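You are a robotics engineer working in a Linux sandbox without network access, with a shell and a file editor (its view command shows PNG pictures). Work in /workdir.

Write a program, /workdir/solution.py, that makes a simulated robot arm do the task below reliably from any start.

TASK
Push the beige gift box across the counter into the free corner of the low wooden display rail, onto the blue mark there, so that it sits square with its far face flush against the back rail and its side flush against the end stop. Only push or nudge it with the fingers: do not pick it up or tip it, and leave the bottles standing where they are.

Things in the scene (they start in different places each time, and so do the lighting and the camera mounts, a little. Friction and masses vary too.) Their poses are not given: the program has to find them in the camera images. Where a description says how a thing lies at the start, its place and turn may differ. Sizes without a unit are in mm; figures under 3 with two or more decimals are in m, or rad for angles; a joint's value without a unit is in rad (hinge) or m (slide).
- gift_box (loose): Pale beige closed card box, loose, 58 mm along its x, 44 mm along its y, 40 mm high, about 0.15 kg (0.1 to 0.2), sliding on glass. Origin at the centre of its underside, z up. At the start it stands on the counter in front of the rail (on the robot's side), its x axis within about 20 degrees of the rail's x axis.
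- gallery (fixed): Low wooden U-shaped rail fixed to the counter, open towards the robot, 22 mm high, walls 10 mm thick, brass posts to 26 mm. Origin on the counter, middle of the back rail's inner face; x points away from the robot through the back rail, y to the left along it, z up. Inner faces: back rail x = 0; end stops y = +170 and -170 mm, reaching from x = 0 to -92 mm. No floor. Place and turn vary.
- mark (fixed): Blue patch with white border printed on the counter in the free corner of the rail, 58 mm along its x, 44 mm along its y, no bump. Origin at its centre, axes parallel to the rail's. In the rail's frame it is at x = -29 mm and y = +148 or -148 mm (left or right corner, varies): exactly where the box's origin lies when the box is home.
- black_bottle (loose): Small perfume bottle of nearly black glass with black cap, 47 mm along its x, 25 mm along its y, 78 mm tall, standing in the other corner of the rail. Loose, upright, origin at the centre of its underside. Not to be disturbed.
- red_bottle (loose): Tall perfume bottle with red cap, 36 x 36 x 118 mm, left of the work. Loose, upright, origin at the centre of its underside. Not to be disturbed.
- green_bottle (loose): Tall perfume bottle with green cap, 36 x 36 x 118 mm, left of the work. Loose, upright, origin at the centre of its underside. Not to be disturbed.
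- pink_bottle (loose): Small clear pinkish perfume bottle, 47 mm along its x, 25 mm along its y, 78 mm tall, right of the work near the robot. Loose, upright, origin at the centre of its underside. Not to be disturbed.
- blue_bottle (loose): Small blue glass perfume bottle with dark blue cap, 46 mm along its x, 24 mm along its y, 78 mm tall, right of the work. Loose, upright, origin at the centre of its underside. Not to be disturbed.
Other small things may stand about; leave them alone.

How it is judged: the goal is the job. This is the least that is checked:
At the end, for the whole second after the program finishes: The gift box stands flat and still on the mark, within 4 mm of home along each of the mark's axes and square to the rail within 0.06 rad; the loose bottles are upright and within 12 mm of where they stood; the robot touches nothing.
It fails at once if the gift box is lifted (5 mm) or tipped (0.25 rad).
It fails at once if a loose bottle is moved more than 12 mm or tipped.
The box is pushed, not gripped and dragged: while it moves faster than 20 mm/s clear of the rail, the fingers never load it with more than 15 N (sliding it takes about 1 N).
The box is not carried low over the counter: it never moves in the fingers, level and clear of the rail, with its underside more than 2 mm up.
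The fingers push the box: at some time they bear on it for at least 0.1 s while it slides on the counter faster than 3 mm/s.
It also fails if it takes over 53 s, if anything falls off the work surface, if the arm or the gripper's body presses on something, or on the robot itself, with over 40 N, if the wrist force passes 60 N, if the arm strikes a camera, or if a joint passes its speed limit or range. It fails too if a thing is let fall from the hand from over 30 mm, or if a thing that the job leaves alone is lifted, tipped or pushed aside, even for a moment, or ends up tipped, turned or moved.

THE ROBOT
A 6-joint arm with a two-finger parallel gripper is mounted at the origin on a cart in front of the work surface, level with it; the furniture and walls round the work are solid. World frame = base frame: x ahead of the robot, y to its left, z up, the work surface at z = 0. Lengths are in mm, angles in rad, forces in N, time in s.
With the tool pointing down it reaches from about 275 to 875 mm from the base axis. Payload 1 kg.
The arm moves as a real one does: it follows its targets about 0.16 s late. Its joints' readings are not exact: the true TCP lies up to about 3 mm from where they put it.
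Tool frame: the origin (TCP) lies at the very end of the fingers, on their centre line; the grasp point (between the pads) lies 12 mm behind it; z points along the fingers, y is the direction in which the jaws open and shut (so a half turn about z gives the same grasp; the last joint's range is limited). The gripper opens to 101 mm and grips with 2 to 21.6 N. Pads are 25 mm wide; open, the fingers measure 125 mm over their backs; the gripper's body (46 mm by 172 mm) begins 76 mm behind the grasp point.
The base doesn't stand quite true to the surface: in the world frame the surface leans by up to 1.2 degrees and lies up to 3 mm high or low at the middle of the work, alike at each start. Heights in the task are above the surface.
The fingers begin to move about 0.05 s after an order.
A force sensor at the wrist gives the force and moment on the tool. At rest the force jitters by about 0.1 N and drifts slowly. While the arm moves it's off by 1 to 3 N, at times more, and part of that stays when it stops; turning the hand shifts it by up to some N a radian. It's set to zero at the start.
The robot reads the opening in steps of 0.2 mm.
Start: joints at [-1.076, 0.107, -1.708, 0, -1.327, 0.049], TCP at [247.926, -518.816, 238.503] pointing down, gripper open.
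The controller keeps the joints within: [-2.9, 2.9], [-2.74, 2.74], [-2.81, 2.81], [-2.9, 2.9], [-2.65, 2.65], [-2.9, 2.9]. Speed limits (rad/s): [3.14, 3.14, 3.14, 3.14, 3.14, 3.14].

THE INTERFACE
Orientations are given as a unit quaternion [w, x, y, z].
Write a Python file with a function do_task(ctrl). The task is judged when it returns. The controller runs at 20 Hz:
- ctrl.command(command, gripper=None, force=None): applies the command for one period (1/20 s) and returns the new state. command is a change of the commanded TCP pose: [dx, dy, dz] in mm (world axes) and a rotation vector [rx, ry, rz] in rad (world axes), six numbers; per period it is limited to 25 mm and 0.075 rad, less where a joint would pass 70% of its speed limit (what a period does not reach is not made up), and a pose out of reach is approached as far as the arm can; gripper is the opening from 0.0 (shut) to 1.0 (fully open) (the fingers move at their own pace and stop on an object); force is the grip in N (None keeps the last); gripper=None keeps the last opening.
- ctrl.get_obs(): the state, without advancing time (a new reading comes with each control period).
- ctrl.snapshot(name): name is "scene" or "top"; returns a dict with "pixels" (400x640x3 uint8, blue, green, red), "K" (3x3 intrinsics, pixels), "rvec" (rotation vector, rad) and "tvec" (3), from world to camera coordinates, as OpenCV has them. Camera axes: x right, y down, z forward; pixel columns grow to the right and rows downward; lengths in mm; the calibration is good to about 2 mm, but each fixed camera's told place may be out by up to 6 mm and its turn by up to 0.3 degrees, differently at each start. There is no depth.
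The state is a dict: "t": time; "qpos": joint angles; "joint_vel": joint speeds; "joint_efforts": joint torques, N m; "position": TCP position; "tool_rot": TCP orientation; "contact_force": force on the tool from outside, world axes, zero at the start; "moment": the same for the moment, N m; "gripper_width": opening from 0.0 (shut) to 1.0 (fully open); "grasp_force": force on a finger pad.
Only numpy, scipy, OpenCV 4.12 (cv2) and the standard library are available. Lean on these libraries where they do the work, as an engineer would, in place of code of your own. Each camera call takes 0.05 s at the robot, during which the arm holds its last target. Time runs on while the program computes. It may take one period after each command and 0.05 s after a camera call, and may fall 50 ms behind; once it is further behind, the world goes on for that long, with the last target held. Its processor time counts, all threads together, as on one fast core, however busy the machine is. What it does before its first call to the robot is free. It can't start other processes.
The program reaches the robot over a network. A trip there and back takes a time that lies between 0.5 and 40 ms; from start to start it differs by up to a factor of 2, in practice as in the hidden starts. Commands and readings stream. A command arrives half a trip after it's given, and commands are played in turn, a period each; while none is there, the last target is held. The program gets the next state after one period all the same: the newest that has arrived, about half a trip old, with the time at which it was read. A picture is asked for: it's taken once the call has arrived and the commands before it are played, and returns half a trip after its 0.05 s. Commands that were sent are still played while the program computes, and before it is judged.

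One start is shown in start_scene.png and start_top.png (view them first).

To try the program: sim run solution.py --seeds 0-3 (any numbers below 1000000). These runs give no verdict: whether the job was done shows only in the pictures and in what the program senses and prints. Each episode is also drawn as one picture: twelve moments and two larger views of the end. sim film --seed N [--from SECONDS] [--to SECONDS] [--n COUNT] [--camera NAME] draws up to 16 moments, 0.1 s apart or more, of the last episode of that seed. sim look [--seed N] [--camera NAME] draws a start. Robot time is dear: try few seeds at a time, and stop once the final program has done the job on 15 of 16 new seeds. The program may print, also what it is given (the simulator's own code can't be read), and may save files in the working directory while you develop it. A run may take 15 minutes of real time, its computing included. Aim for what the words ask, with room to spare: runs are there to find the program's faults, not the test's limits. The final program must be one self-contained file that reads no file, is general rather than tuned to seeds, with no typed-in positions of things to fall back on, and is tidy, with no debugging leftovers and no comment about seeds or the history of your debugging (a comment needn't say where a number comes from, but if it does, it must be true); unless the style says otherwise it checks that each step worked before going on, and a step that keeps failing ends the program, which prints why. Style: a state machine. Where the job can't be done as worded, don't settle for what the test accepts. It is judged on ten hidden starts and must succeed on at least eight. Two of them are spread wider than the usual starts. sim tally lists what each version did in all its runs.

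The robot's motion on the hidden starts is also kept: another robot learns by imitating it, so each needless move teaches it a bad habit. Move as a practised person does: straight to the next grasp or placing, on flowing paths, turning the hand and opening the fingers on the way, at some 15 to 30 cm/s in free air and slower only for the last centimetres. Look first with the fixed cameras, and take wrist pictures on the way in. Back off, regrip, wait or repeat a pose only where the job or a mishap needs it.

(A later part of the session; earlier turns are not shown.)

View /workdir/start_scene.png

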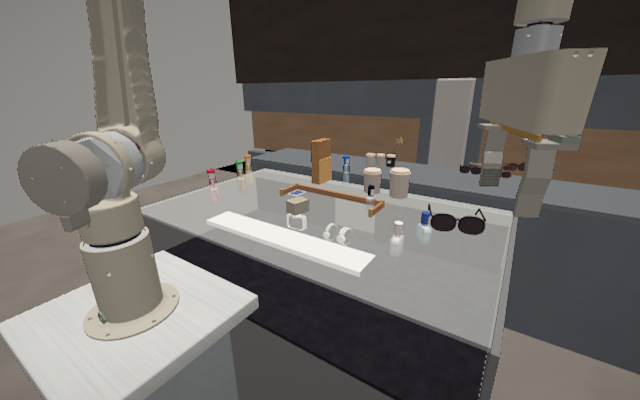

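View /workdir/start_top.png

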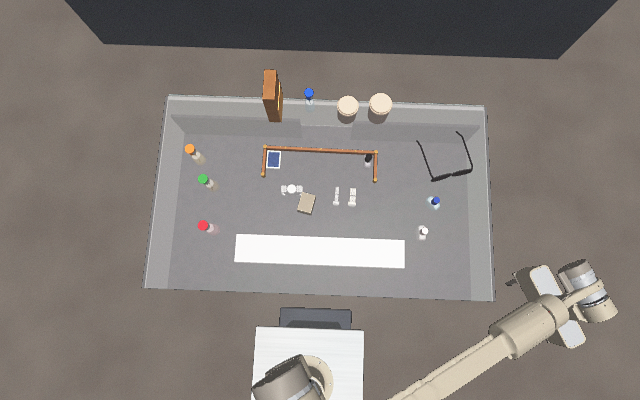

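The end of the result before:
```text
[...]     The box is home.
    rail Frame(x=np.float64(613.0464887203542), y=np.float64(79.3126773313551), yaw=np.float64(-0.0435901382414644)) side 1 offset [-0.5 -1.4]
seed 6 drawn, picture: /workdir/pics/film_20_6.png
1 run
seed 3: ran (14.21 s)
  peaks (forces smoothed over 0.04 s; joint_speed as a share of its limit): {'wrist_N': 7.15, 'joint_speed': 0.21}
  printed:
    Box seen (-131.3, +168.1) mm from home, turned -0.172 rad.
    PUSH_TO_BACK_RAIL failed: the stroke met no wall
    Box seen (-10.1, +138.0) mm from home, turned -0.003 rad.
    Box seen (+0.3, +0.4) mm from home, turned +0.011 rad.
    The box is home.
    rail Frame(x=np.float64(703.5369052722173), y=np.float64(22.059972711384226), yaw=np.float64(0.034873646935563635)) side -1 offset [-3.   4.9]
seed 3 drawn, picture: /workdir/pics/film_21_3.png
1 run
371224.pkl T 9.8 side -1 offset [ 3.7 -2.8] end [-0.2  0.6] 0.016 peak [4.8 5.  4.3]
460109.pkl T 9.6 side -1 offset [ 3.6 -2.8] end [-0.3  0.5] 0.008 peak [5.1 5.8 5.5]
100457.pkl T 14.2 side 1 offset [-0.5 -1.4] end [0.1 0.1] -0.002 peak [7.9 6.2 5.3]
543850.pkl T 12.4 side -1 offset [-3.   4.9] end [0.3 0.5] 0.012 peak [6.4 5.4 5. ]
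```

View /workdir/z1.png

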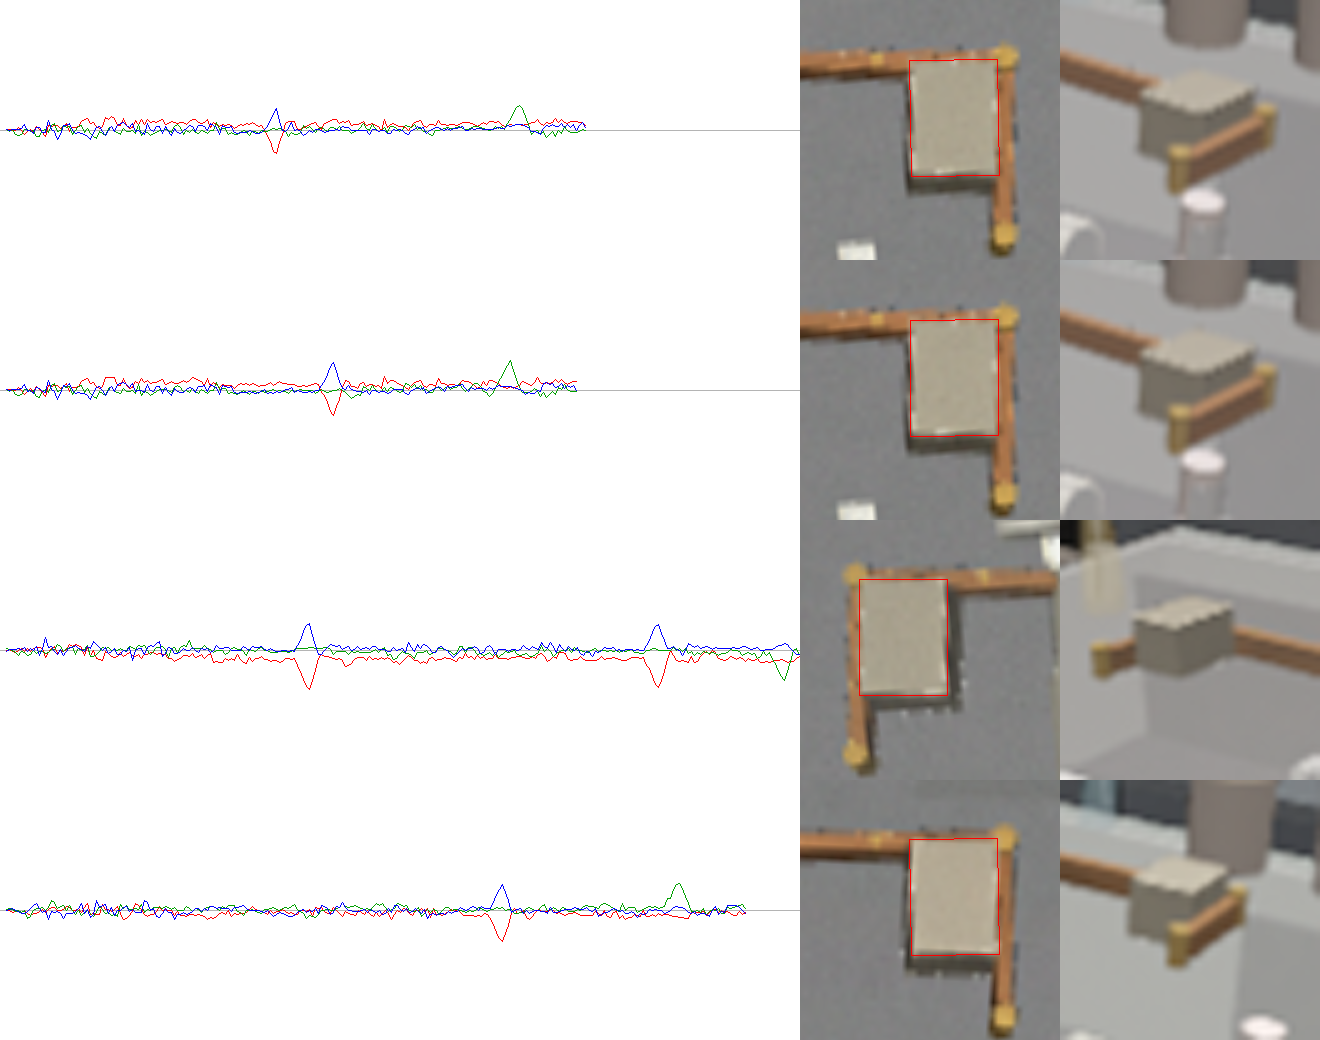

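```bash
cd /workdir; sed -n '175,420p' solution.py; awk 'length>100' solution.py; python3 -m pyflakes solution.py 2>&1 | head
```

```text
    warmth = view.warmth(rail.to_world(places), BOX_HEIGHT)
    beige = ((warmth > BOX_WARMTH[0]) & (warmth < BOX_WARMTH[1])).astype(np.uint8)
    beige = cv2.morphologyEx(beige, cv2.MORPH_OPEN,
                             cv2.getStructuringElement(cv2.MORPH_ELLIPSE, (9, 9)))
    candidates = []
    for contour in cv2.findContours(beige, cv2.RETR_EXTERNAL, cv2.CHAIN_APPROX_SIMPLE)[0]:
        corners = cv2.boxPoints(cv2.minAreaRect(contour))[:, ::-1] * step + places[0, 0]
        short, long = sorted(np.diff(corners[:3], axis=0), key=np.linalg.norm)
        misfit = (abs(np.linalg.norm(long) - BOX_LENGTH) + abs(np.linalg.norm(short) - BOX_WIDTH)
                  + abs(np.sqrt(cv2.contourArea(contour)) * step - np.sqrt(BOX_LENGTH * BOX_WIDTH)))
        yaw = (np.arctan2(long[1], long[0]) + np.pi / 2) % np.pi - np.pi / 2
        candidates.append((misfit, Frame(*corners.mean(axis=0), yaw)))
    misfit, rough = min(candidates, key=lambda c: c[0], default=(np.inf, None))
    if misfit > 22.0:
        raise StepFailed("the gift box was not found")

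    normals = np.repeat([(1, 0), (0, 1), (-1, 0), (0, -1)], 16, axis=0)
    along = np.tile(np.linspace(-0.85, 0.85, 16), 4)[:, None] * normals[:, ::-1]
    outline = (normals + along) * (BOX_LENGTH / 2, BOX_WIDTH / 2)
    across = np.stack([outline - 2.0 * normals, outline + 2.0 * normals])

    def contrast(box):
        inside, outside = view.colour(rail.to_world(box.to_world(across)), BOX_HEIGHT)
        return np.linalg.norm((inside - outside).reshape(4, -1, 3).mean(axis=1), axis=1).prod()

    return refine(rough, contrast, BOX_LENGTH / 2)


# ---------------------------------------------------------------- motion

class Hand:
    """Streams smooth paths to the arm.

    A hand pose is [x, y, height above the counter, yaw, forward lead, leftward lead, opening];
    the leads tilt the fingertips ahead of the wrist.
    """

    def __init__(self, ctrl):
        self.ctrl = ctrl
        self.obs = ctrl.get_obs()
        position = self.obs["position"]
        self.rotation = Rotation.from_quat(self.obs["tool_rot"], scalar_first=True)
        self.position = position.copy()
        tool_x = self.rotation.apply((1, 0, 0))
        self.pose = np.array([*position[:2], position[2] - counter_z(position[:2]),
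                              np.arctan2(tool_x[1], tool_x[0]), 0.0, 0.0,
                              self.obs["gripper_width"] * FULL_OPENING])
        self.speed = 0.0
        self.forces = deque([self.obs["contact_force"]], maxlen=30)

    def free_force(self):
        """What the drifting force sensor has lately read without a wall in the way."""
        return np.median(self.forces, axis=0)

    def step(self, pose):
        """Command one period's move to the pose."""
        x, y, height, yaw, forward, leftward, opening = pose
        position = np.array([x, y, counter_z((x, y)) + height])
        rotation = Rotation.from_euler("ZYX", (yaw, -forward, np.pi + leftward))
        change = np.r_[position - self.position, (rotation * self.rotation.inv()).as_rotvec()]
        self.obs = self.ctrl.command(change, gripper=float(np.clip(opening / FULL_OPENING, 0, 1)))
        self.forces.append(self.obs["contact_force"])
        self.pose, self.position, self.rotation = np.array(pose), position, rotation

    def follow(self, keys, end_speed, guarded=True):
        """Flow along a spline guided by (pose, speed limit) keys."""
        for tick, pose in enumerate(self._pace(keys, end_speed)):
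            self.step(pose)
            load = np.linalg.norm(self.obs["contact_force"] - self.free_force())
            if guarded and tick >= LAG_PERIODS and load > BUMP_FORCE:
                self.speed = 0.0
                raise StepFailed("the hand met something on its way")
        self.speed = end_speed

    def creep(self, direction, reach):
        """Creep along a direction until the hand is stopped, ease off, and return the place."""
        heading = np.r_[direction, np.zeros(5)]
        free_force = self.free_force()
        self.speed = 0.0
        for _ in range(int(reach / (CREEP * PERIOD))):
            before = self.obs
            self.step(self.pose + CREEP * PERIOD * heading)
            push = (free_force - self.obs["contact_force"])[:2] @ direction
            gained = (self.obs["position"] - before["position"])[:2] @ direction
            stalled = gained < 0.5 * CREEP * (self.obs["t"] - before["t"])
            if push > (TOUCH_FORCE if stalled else FIRM_FORCE):
                touch = self.obs["position"][:2]
                self.step(self.pose + ((touch - self.pose[:2]) @ direction - 1.0) * heading)
                return touch
        raise StepFailed("the stroke met no wall")

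    def _pace(self, keys, end_speed):
        """One pose per period along the spline, within the speed and acceleration limits."""
        control = np.array([[*self.pose, keys[0][1]]] + [[*pose, limit] for pose, limit in keys])
        degree = min(3, len(keys))
        knots = np.pad(np.linspace(0, 1, len(control) - degree + 1), degree, mode="edge")
        spline = BSpline(knots, control, degree)
        u = np.linspace(0, 1, 240)
        tangent, bend = spline(u, 1), spline(u, 2)
        rate = np.maximum(np.linalg.norm(tangent[:, :3], axis=1),
                          TURN_RADIUS * np.abs(tangent[:, 3])) + 1e-6
        s = cumulative_trapezoid(rate, u, initial=0)
        curvature = np.linalg.norm(np.cross(tangent[:, :3], bend[:, :3]), axis=1) / rate ** 3

        squared = np.minimum(spline(u)[:, -1] ** 2, ACCELERATION / (curvature + 1e-9))
        squared[[0, -1]] = self.speed ** 2, end_speed ** 2
        gain = 2 * ACCELERATION * s
        squared = np.minimum(np.minimum.accumulate(squared - gain) + gain,
                             np.minimum.accumulate((squared + gain)[::-1])[::-1] - gain)
        speed = np.sqrt(np.maximum(squared, 0))
        t = np.r_[0, np.cumsum(2 * np.diff(s) / (speed[1:] + speed[:-1]))]
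        ticks = np.linspace(0, t[-1], int(np.ceil(t[-1] / PERIOD)) + 1)[1:]
        return spline(np.interp(CubicHermiteSpline(t, s, speed)(ticks), s, u))[:, :-1]


# ---------------------------------------------------------------- the job

class State(Enum):
    SURVEY = auto()
    LOCATE_BOX = auto()
    APPROACH = auto()
    PUSH_TO_BACK_RAIL = auto()
    GO_ROUND = auto()
    PUSH_TO_END_STOP = auto()
    WITHDRAW = auto()
    BACK_OUT = auto()
    DONE = auto()
    FAILED = auto()


class Job:
    """The state machine. Each state's method checks its result and returns the next state."""

    BEHIND = BOX_LENGTH / 2 + FINGER_HALF_WIDTH  # box centre to TCP in the first stroke
    BESIDE = BOX_WIDTH / 2 + FINGER_THICKNESS    # box centre to TCP in the second stroke

    def __init__(self, ctrl):
        self.ctrl = ctrl
        self.hand = Hand(ctrl)
        self.view = None            # a picture not yet searched for the box
        self.rail = None            # the rail's frame as the camera has it
        self.side = None            # +1 if the mark is in the left corner, -1 if in the right
        self.box = None             # the box's pose in the rail's frame
        self.offset = np.zeros(2)   # where the arm feels the rail, less where the camera sees it
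        self.retreat = np.zeros(2)  # the way out of contact, in the rail's frame
        self.pushes = 0
        self.failures = 0

    def run(self):
        steps = {State.SURVEY: self.survey,
                 State.LOCATE_BOX: self.locate_box,
                 State.APPROACH: self.approach,
                 State.PUSH_TO_BACK_RAIL: self.push_to_back_rail,
                 State.GO_ROUND: self.go_round,
                 State.PUSH_TO_END_STOP: self.push_to_end_stop,
                 State.WITHDRAW: self.withdraw,
                 State.BACK_OUT: self.back_out}
        state = State.SURVEY
        while state in steps:
            try:
                state = steps[state]()
            except StepFailed as reason:
                print(f"{state.name} failed: {reason}")
                state = self.recover(state)
        print("The box is home." if state is State.DONE else "Giving up.")

    def recover(self, state):
        """After a failed look, look again; after a failed move, get clear first."""
        self.failures += 1
        if state not in (State.SURVEY, State.LOCATE_BOX):
            return State.BACK_OUT
        return state if self.failures < MAX_ATTEMPTS else State.FAILED

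    def pose(self, xy, height=TIP_HEIGHT, yaw=0.0, forward=0.0, leftward=0.0, opening=0.0):
        """A hand pose given in the rail's frame."""
        return np.array([*self.rail.to_world(xy + self.offset), height,
                         self.rail.yaw + yaw, forward, leftward, opening])

    def behind(self, box, gap=0.0, height=TIP_HEIGHT):
        """The hand pose that faces the near face of a box."""
        return self.pose(box.to_world((-self.BEHIND - gap, 0.0)), height, box.yaw,
                         forward=TIP_LEAD, opening=PUSH_OPENING)

    def beside(self, x, box_y, gap=0.0):
        """The hand pose that faces the inner side of a box standing at the back rail."""
        return self.pose((x, box_y - self.side * (self.BESIDE + gap)), leftward=self.side * TIP_LEAD)

    def feel_wall(self, axis, sign, expected):
        """Creep along a rail axis until the box is stopped, and note where the wall really is."""
        touch = self.hand.creep(sign * self.rail.axes[axis], SLOW_ZONE + WALL_TOLERANCE + 6.0)
        error = self.rail.to_local(touch)[axis] - expected
        if abs(error) > WALL_TOLERANCE:
            raise StepFailed(f"the box stopped {error:+.0f} mm from where the wall was seen")
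        self.offset[axis] = error

    def survey(self):
        self.view = View(self.ctrl.snapshot("top"))
        self.side, self.rail = find_mark(self.view, find_rail(self.view))
        return State.LOCATE_BOX

    def locate_box(self):
        view, self.view = self.view or View(self.ctrl.snapshot("top")), None
        box = self.box = find_box(view, self.rail)
        dx, dy = box.x - HOME_X, box.y - self.side * HOME_Y
        print(f"Box seen ({dx:+.1f}, {dy:+.1f}) mm from home, turned {box.yaw:+.3f} rad.")
        if max(abs(dx), abs(dy)) < HOME_TOLERANCE and abs(box.yaw) < SQUARE_TOLERANCE:
            return State.DONE
        if abs(box.yaw) > MAX_BOX_TURN:
            raise StepFailed("the box is turned too far to be pushed square")
        if self.pushes == MAX_ATTEMPTS:
            print(f"The box is still off the mark after {MAX_ATTEMPTS} attempts.")
            return State.FAILED
        self.pushes += 1
        return State.APPROACH

    def approach(self):
        """Swoop down behind the box, turning the hand and narrowing the fingers on the way."""
        self.retreat = -self.box.axes[0]
        self.hand.follow([(self.behind(self.box, STAND_OFF + 24.0, SAFE_HEIGHT), TRAVEL),
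                          (self.behind(self.box, STAND_OFF + 24.0), TRAVEL),
                          (self.behind(self.box, STAND_OFF), MEET)], MEET)
        if abs(self.hand.obs["gripper_width"] * FULL_OPENING - PUSH_OPENING) > 5.0:
            raise StepFailed("the fingers did not reach their pushing width")
        return State.PUSH_TO_BACK_RAIL

    def push_to_back_rail(self):
        """Steer the box square on an arc that ends against the back rail."""
        self.retreat = np.array([-1.0, 0.0])
        x0, y0 = self.box.to_world((-STAND_OFF, 0.0))
        x = np.linspace(x0, max(HOME_X - SLOW_ZONE, x0 + 1.0), 14)
        index = np.arange(len(x))
        yaw = self.box.yaw * np.interp(index, (2, len(x) - 2), (1.0, 0.0))
        y = y0 + cumulative_trapezoid(np.tan(yaw), x, initial=0)
        slant = np.clip((LANE - self.side * y[-1]) / (x[-1] - x[2]), 0.0, MAX_SLANT)
        y += self.side * slant * np.maximum(x - x[2], 0.0)
        limits = np.where(index < 3, MEET, STROKE)
        keys = [(self.behind(Frame(*at)), limit) for *at, limit in zip(x, y, yaw, limits)]
        self.box = Frame(HOME_X, y[-1], 0.0)
        self.hand.follow(keys[1:], CREEP)
        self.feel_wall(0, 1, HOME_X - self.BEHIND)
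        return State.GO_ROUND

    def go_round(self):
        """Slip round the box's inner corner, shutting the fingers."""
        y, back, level = self.box.y, HOME_X - self.BEHIND - 16.0, HOME_X - HUG
        self.hand.follow([(self.behind(self.box, 12.0), ROUND),
        return self.pose((x, box_y - self.side * (self.BESIDE + gap)), leftward=self.side * TIP_LEAD)
```

```bash
cd /workdir; python3 - <<'E'
s=open('solution.py').read()
def rep(a,b):
    global s
    assert s.count(a)==1,a
    s=s.replace(a,b)
rep('''        return self.pose((x, box_y - self.side * (self.BESIDE + gap)), leftward=self.side * TIP_LEAD)
''','''        y = box_y - self.side * (self.BESIDE + gap)
        return self.pose((x, y), leftward=self.side * TIP_LEAD)
''')
rep('''    def survey(self):
''','''    def survey(self):
        """Find the rail and its free corner."""
''')
rep('''        view, self.view = self.view or View(self.ctrl.snapshot("top")), None
''','''        """Find the box, and decide whether it is home or needs pushing."""
        view = self.view or View(self.ctrl.snapshot("top"))
        self.view = None
''')
open('solution.py','w').write(s)
E
sim run solution.py --seeds 1000-1007
```

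```text
seed 1000: ran (10.88 s)
  peaks (forces smoothed over 0.04 s; joint_speed as a share of its limit): {'wrist_N': 7.4, 'joint_speed': 0.23}
  printed:
    Box seen (-112.6, +162.1) mm from home, turned -0.195 rad.
    Box seen (-0.3, +0.5) mm from home, turned +0.006 rad.
    The box is home.
seed 1001: ran (9.83 s)
  peaks (forces smoothed over 0.04 s; joint_speed as a share of its limit): {'wrist_N': 6.72, 'joint_speed': 0.18}
  printed:
    Box seen (-147.0, +147.3) mm from home, turned -0.092 rad.
    Box seen (+0.6, +0.8) mm from home, turned -0.010 rad.
    The box is home.
seed 1002: ran (10.67 s)
  peaks (forces smoothed over 0.04 s; joint_speed as a share of its limit): {'wrist_N': 8.07, 'joint_speed': 0.21}
  printed:
    Box seen (-110.7, -165.5) mm from home, turned -0.361 rad.
    Box seen (+0.7, +0.5) mm from home, turned +0.024 rad.
    The box is home.
seed 1003: ran (10.48 s)
  peaks (forces smoothed over 0.04 s; joint_speed as a share of its limit): {'wrist_N': 8.2, 'joint_speed': 0.23}
  printed:
    Box seen (-116.6, +139.6) mm from home, turned +0.031 rad.
    Box seen (+0.5, +0.3) mm from home, turned -0.012 rad.
    The box is home.
seed 1004: ran (10.87 s)
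  peaks (forces smoothed over 0.04 s; joint_speed as a share of its limit): {'wrist_N': 7.34, 'joint_speed': 0.2}
  printed:
    Box seen (-135.5, -161.9) mm from home, turned +0.200 rad.
    Box seen (+0.6, +0.1) mm from home, turned -0.015 rad.
    The box is home.
seed 1005: ran (11.23 s)
  peaks (forces smoothed over 0.04 s; joint_speed as a share of its limit): {'wrist_N': 8.43, 'joint_speed': 0.23}
  printed:
    Box seen (-135.3, -151.3) mm from home, turned +0.155 rad.
    Box seen (+1.0, +0.1) mm from home, turned +0.020 rad.
    The box is home.
seed 1006: ran (10.52 s)
  peaks (forces smoothed over 0.04 s; joint_speed as a share of its limit): {'wrist_N': 8.22, 'joint_speed': 0.22}
  printed:
    Box seen (-137.7, +172.1) mm from home, turned -0.085 rad.
    Box seen (+0.3, +0.6) mm from home, turned +0.001 rad.
    The box is home.
seed 1007: ran (10.33 s)
  peaks (forces smoothed over 0.04 s; joint_speed as a share of its limit): {'wrist_N': 9.23, 'joint_speed': 0.22}
  printed:
    Box seen (-133.2, -109.8) mm from home, turned +0.044 rad.
    Box seen (+0.3, +0.3) mm from home, turned -0.015 rad.
    The box is home.
seed 1000 drawn, picture: /workdir/pics/film_29_1000.png
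seed 1001 drawn, picture: /workdir/pics/film_29_1001.png
seed 1002 drawn, picture: /workdir/pics/film_29_1002.png
seed 1003 drawn, picture: /workdir/pics/film_29_1003.png
seed 1004 drawn, picture: /workdir/pics/film_29_1004.png
seed 1005 drawn, picture: /workdir/pics/film_29_1005.png
seed 1006 drawn, picture: /workdir/pics/film_29_1006.png
seed 1007 drawn, picture: /workdir/pics/film_29_1007.png
8 run
```

```bash
cd /workdir; sim run solution.py --seeds 1008-1015 | grep -v drawn; python3 - <<'E'
import cv2,glob,numpy as np
fs=sorted(glob.glob('pics/film_*_10??.png'),key=lambda f:f[-8:])
T=[cv2.resize(cv2.imread(f)[775:1015,120:490],None,fx=1.3,fy=1.3,interpolation=cv2.INTER_CUBIC) for f in fs]
T=[cv2.convertScaleAbs(t,alpha=1.3) for t in T]
cv2.imwrite('z1.png',np.vstack([np.hstack(T[i:i+4]) for i in range(0,16,4)]))
E
sim tally
```

View /workdir/z1.png

```text
seed 1008: ran (9.77 s)
  peaks (forces smoothed over 0.04 s; joint_speed as a share of its limit): {'wrist_N': 6.77, 'joint_speed': 0.19}
  printed:
    Box seen (-118.1, -151.7) mm from home, turned -0.060 rad.
    Box seen (+0.5, +0.5) mm from home, turned -0.009 rad.
    The box is home.
seed 1009: ran (10.72 s)
  peaks (forces smoothed over 0.04 s; joint_speed as a share of its limit): {'wrist_N': 7.2, 'joint_speed': 0.2}
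  printed:
    Box seen (-148.1, -165.6) mm from home, turned +0.165 rad.
    Box seen (+0.2, +0.3) mm from home, turned -0.015 rad.
    The box is home.
seed 1010: ran (10.12 s)
  peaks (forces smoothed over 0.04 s; joint_speed as a share of its limit): {'wrist_N': 7.44, 'joint_speed': 0.21}
  printed:
    Box seen (-110.3, -132.2) mm from home, turned +0.156 rad.
    Box seen (+0.5, +0.4) mm from home, turned +0.001 rad.
    The box is home.
seed 1011: ran (10.17 s)
  peaks (forces smoothed over 0.04 s; joint_speed as a share of its limit): {'wrist_N': 7.39, 'joint_speed': 0.22}
  printed:
    Box seen (-127.7, -187.6) mm from home, turned -0.182 rad.
    Box seen (+0.4, +0.0) mm from home, turned +0.009 rad.
    The box is home.
seed 1012: ran (10.17 s)
  peaks (forces smoothed over 0.04 s; joint_speed as a share of its limit): {'wrist_N': 6.54, 'joint_speed': 0.25}
  printed:
    Box seen (-127.6, -116.9) mm from home, turned -0.171 rad.
    Box seen (+0.2, +0.1) mm from home, turned -0.002 rad.
    The box is home.
seed 1013: ran (10.12 s)
  peaks (forces smoothed over 0.04 s; joint_speed as a share of its limit): {'wrist_N': 6.36, 'joint_speed': 0.19}
  printed:
    Box seen (-122.9, +174.3) mm from home, turned +0.312 rad.
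    Box seen (+0.3, +0.6) mm from home, turned +0.022 rad.
    The box is home.
seed 1014: ran (10.12 s)
  peaks (forces smoothed over 0.04 s; joint_speed as a share of its limit): {'wrist_N': 8.27, 'joint_speed': 0.19}
  printed:
    Box seen (-135.1, -141.1) mm from home, turned +0.034 rad.
    Box seen (+0.2, +0.2) mm from home, turned -0.002 rad.
    The box is home.
seed 1015: ran (11.28 s)
  peaks (forces smoothed over 0.04 s; joint_speed as a share of its limit): {'wrist_N': 9.07, 'joint_speed': 0.2}
  printed:
    Box seen (-123.9, +164.1) mm from home, turned +0.117 rad.
    Box seen (+0.3, +0.2) mm from home, turned +0.003 rad.
    The box is home.
8 run
version 1, grab.py: 12 runs, on seeds 0-11; peak wrist force 0 N, highest fall 0 mm, largest shift of a thing to be left alone 0 mm
version 2, probe.py: 1 runs, on seeds 0; peak wrist force 10 N, highest fall 0 mm, largest shift of a thing to be left alone 0 mm
version 3, dev.py: 2 runs, on seeds 0,5; peak wrist force 8 N, highest fall 0 mm, largest shift of a thing to be left alone 0 mm
version 4, dev.py: 2 runs, on seeds 4,7; peak wrist force 8 N, highest fall 0 mm, largest shift of a thing to be left alone 0 mm
version 5, dev.py: 1 runs, on seeds 4; peak wrist force 7 N, highest fall 0 mm, largest shift of a thing to be left alone 0 mm
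version 6, dev.py: 1 runs, on seeds 4; peak wrist force 8 N, highest fall 0 mm, largest shift of a thing to be left alone 0 mm
version 7, dev.py: 1 runs, on seeds 6; peak wrist force 8 N, highest fall 0 mm
version 8, dev.py: 1 runs, on seeds 3; peak wrist force 7 N, highest fall 0 mm, largest shift of a thing to be left alone 0 mm
version 9, solution.py as it stands: 16 runs, on seeds 1000-1015; peak wrist force 9 N, highest fall 0 mm, largest shift of a thing to be left alone 0 mm
```

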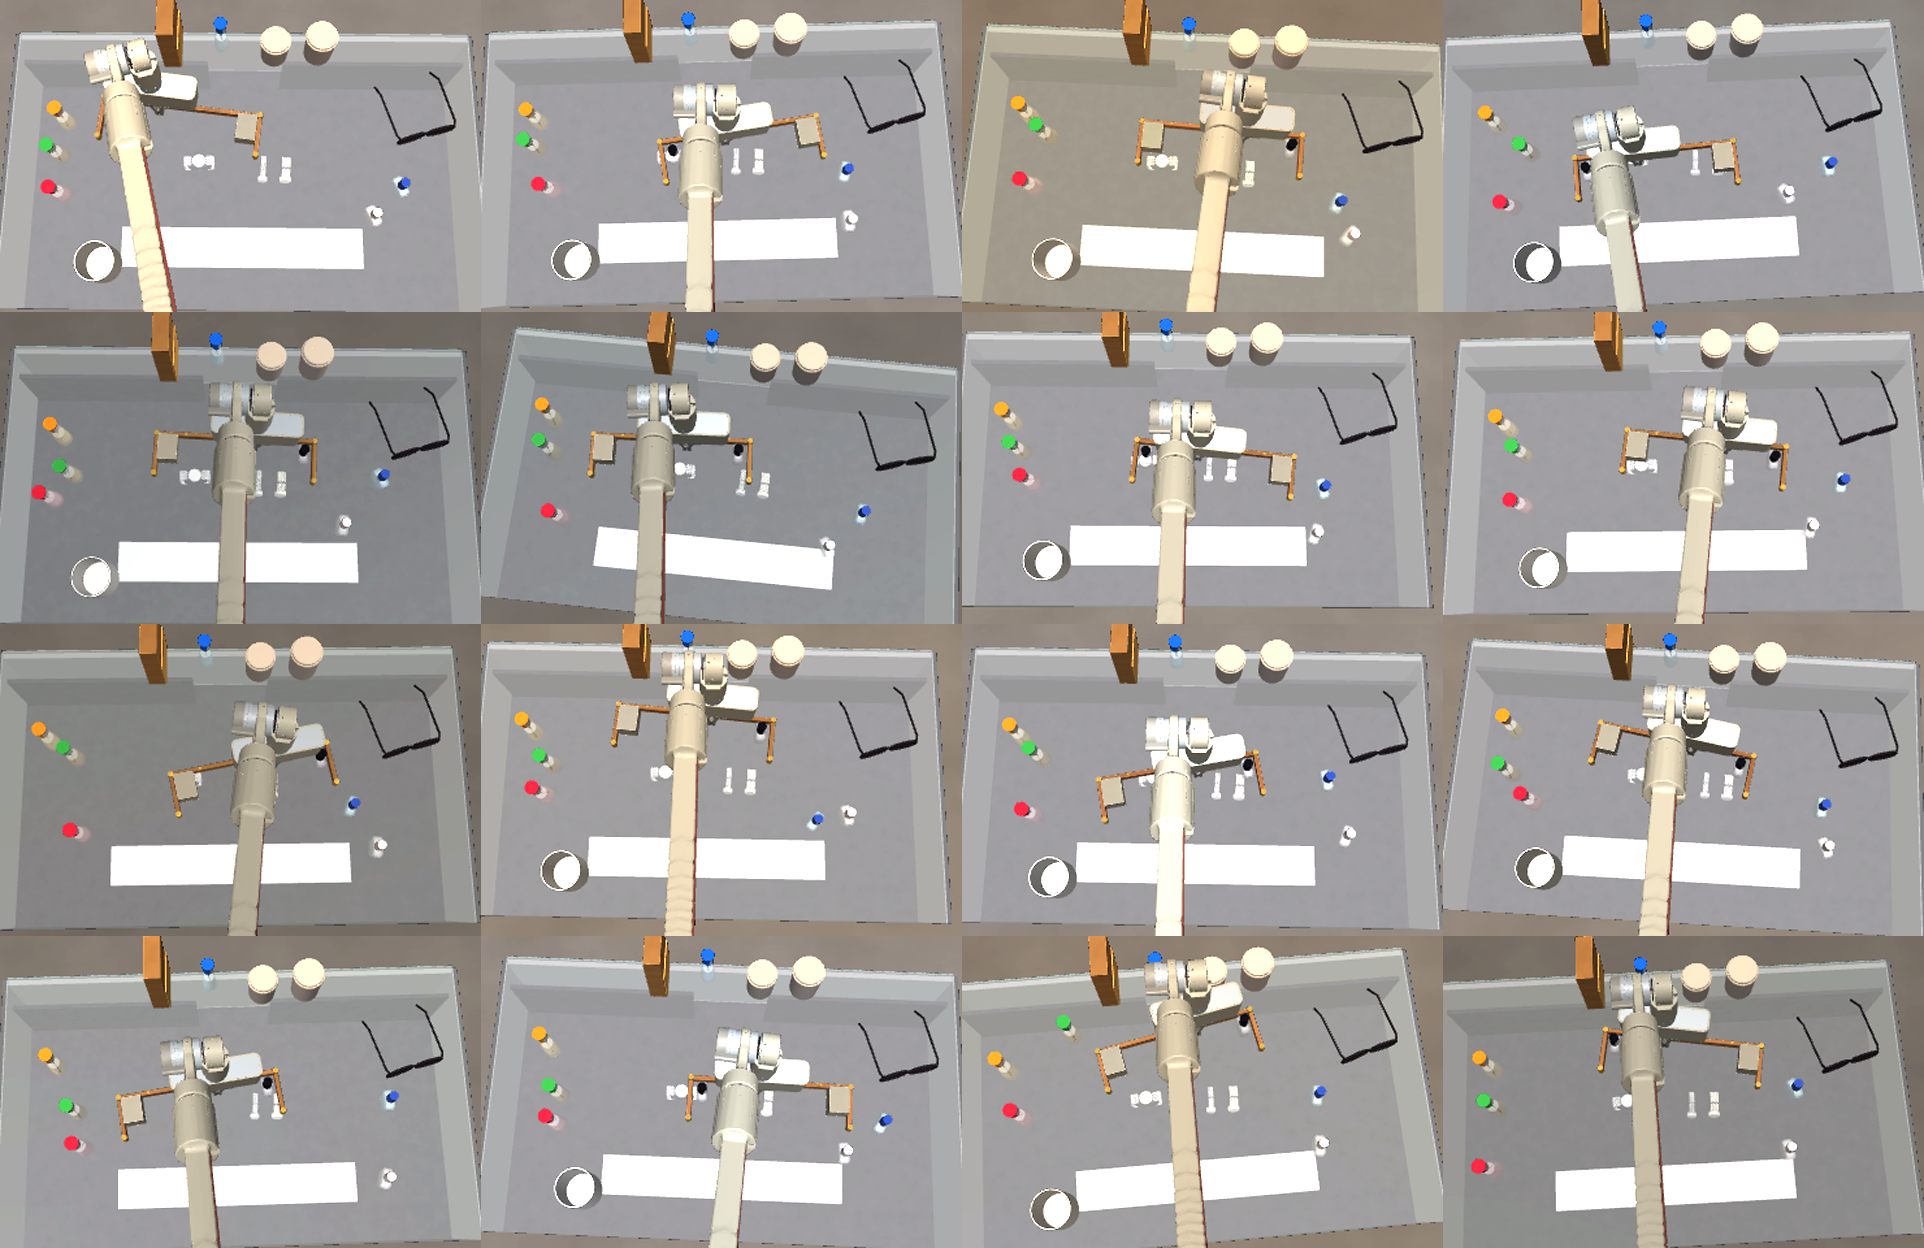

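```bash
cd /workdir; for s in $(seq 1000 1015); do sim film --seed $s --from 0 --to 9.7 --n 2 --camera top; done | tail -2; python3 - <<'E'
import cv2,glob,numpy as np
fs=sorted(glob.glob('pics/part_*_10??.png'),key=lambda f:f[-8:])
print(len(fs),cv2.imread(fs[0]).shape)
T=[]
for f in fs:
    a=cv2.imread(f); h,w=a.shape[:2]; 
    n=2 if w/h<4 else 4
    A,B=a[:,:w//n],a[:,w//n:2*w//n]
    d=cv2.convertScaleAbs(cv2.absdiff(A,B),alpha=5); d=cv2.addWeighted(d,1,A,.3,0)
    H,W=d.shape[:2]
    T.append(cv2.resize(d[int(H*.2):int(H*.72),int(W*.2):int(W*.82)],(480,300)))
cv2.imwrite('z1.png',np.vstack([np.hstack(T[i:i+4]) for i in range(0,16,4)]))
E
```

View /workdir/z1.png

```text
picture: /workdir/pics/part_15_1014.png
picture: /workdir/pics/part_16_1015.png
16 (450, 1200, 3)
```

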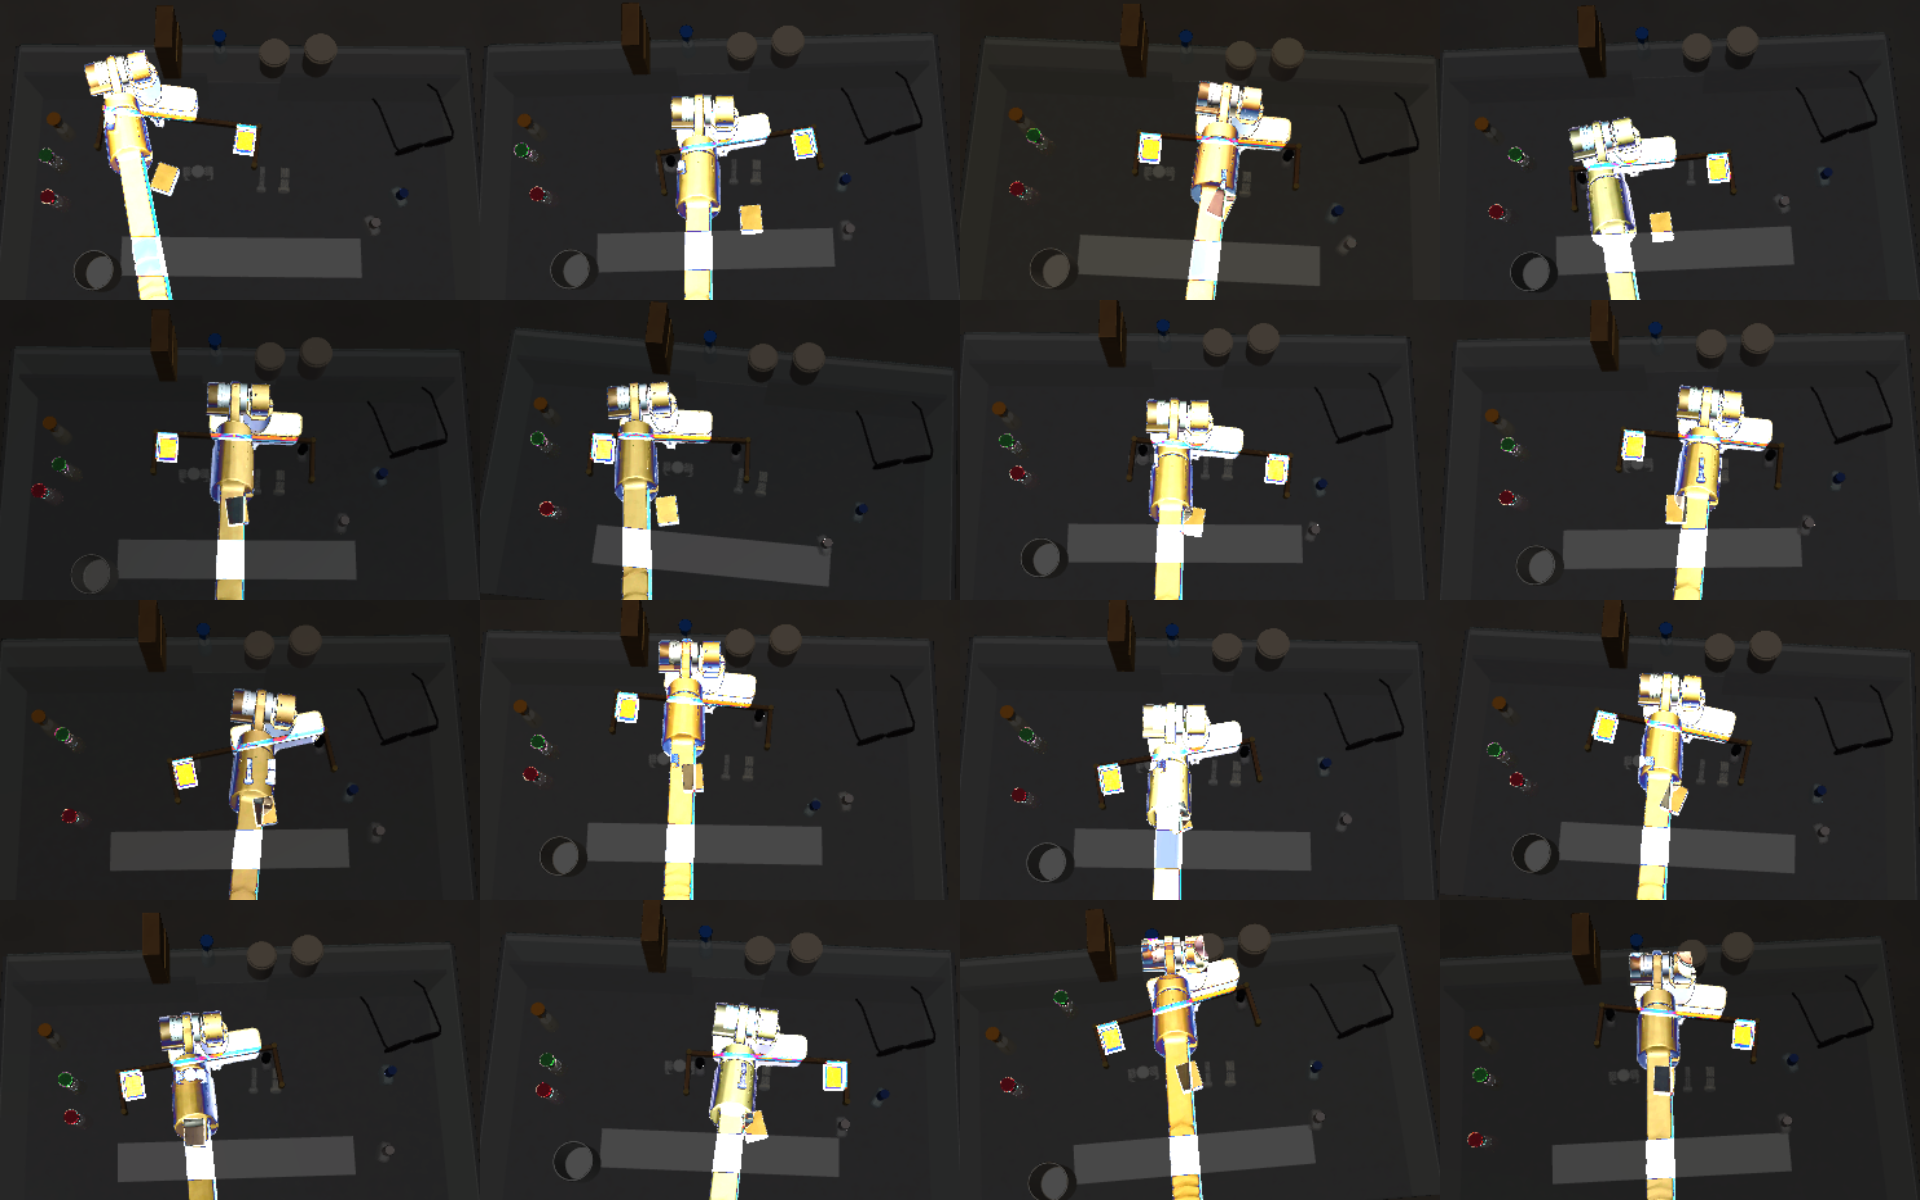

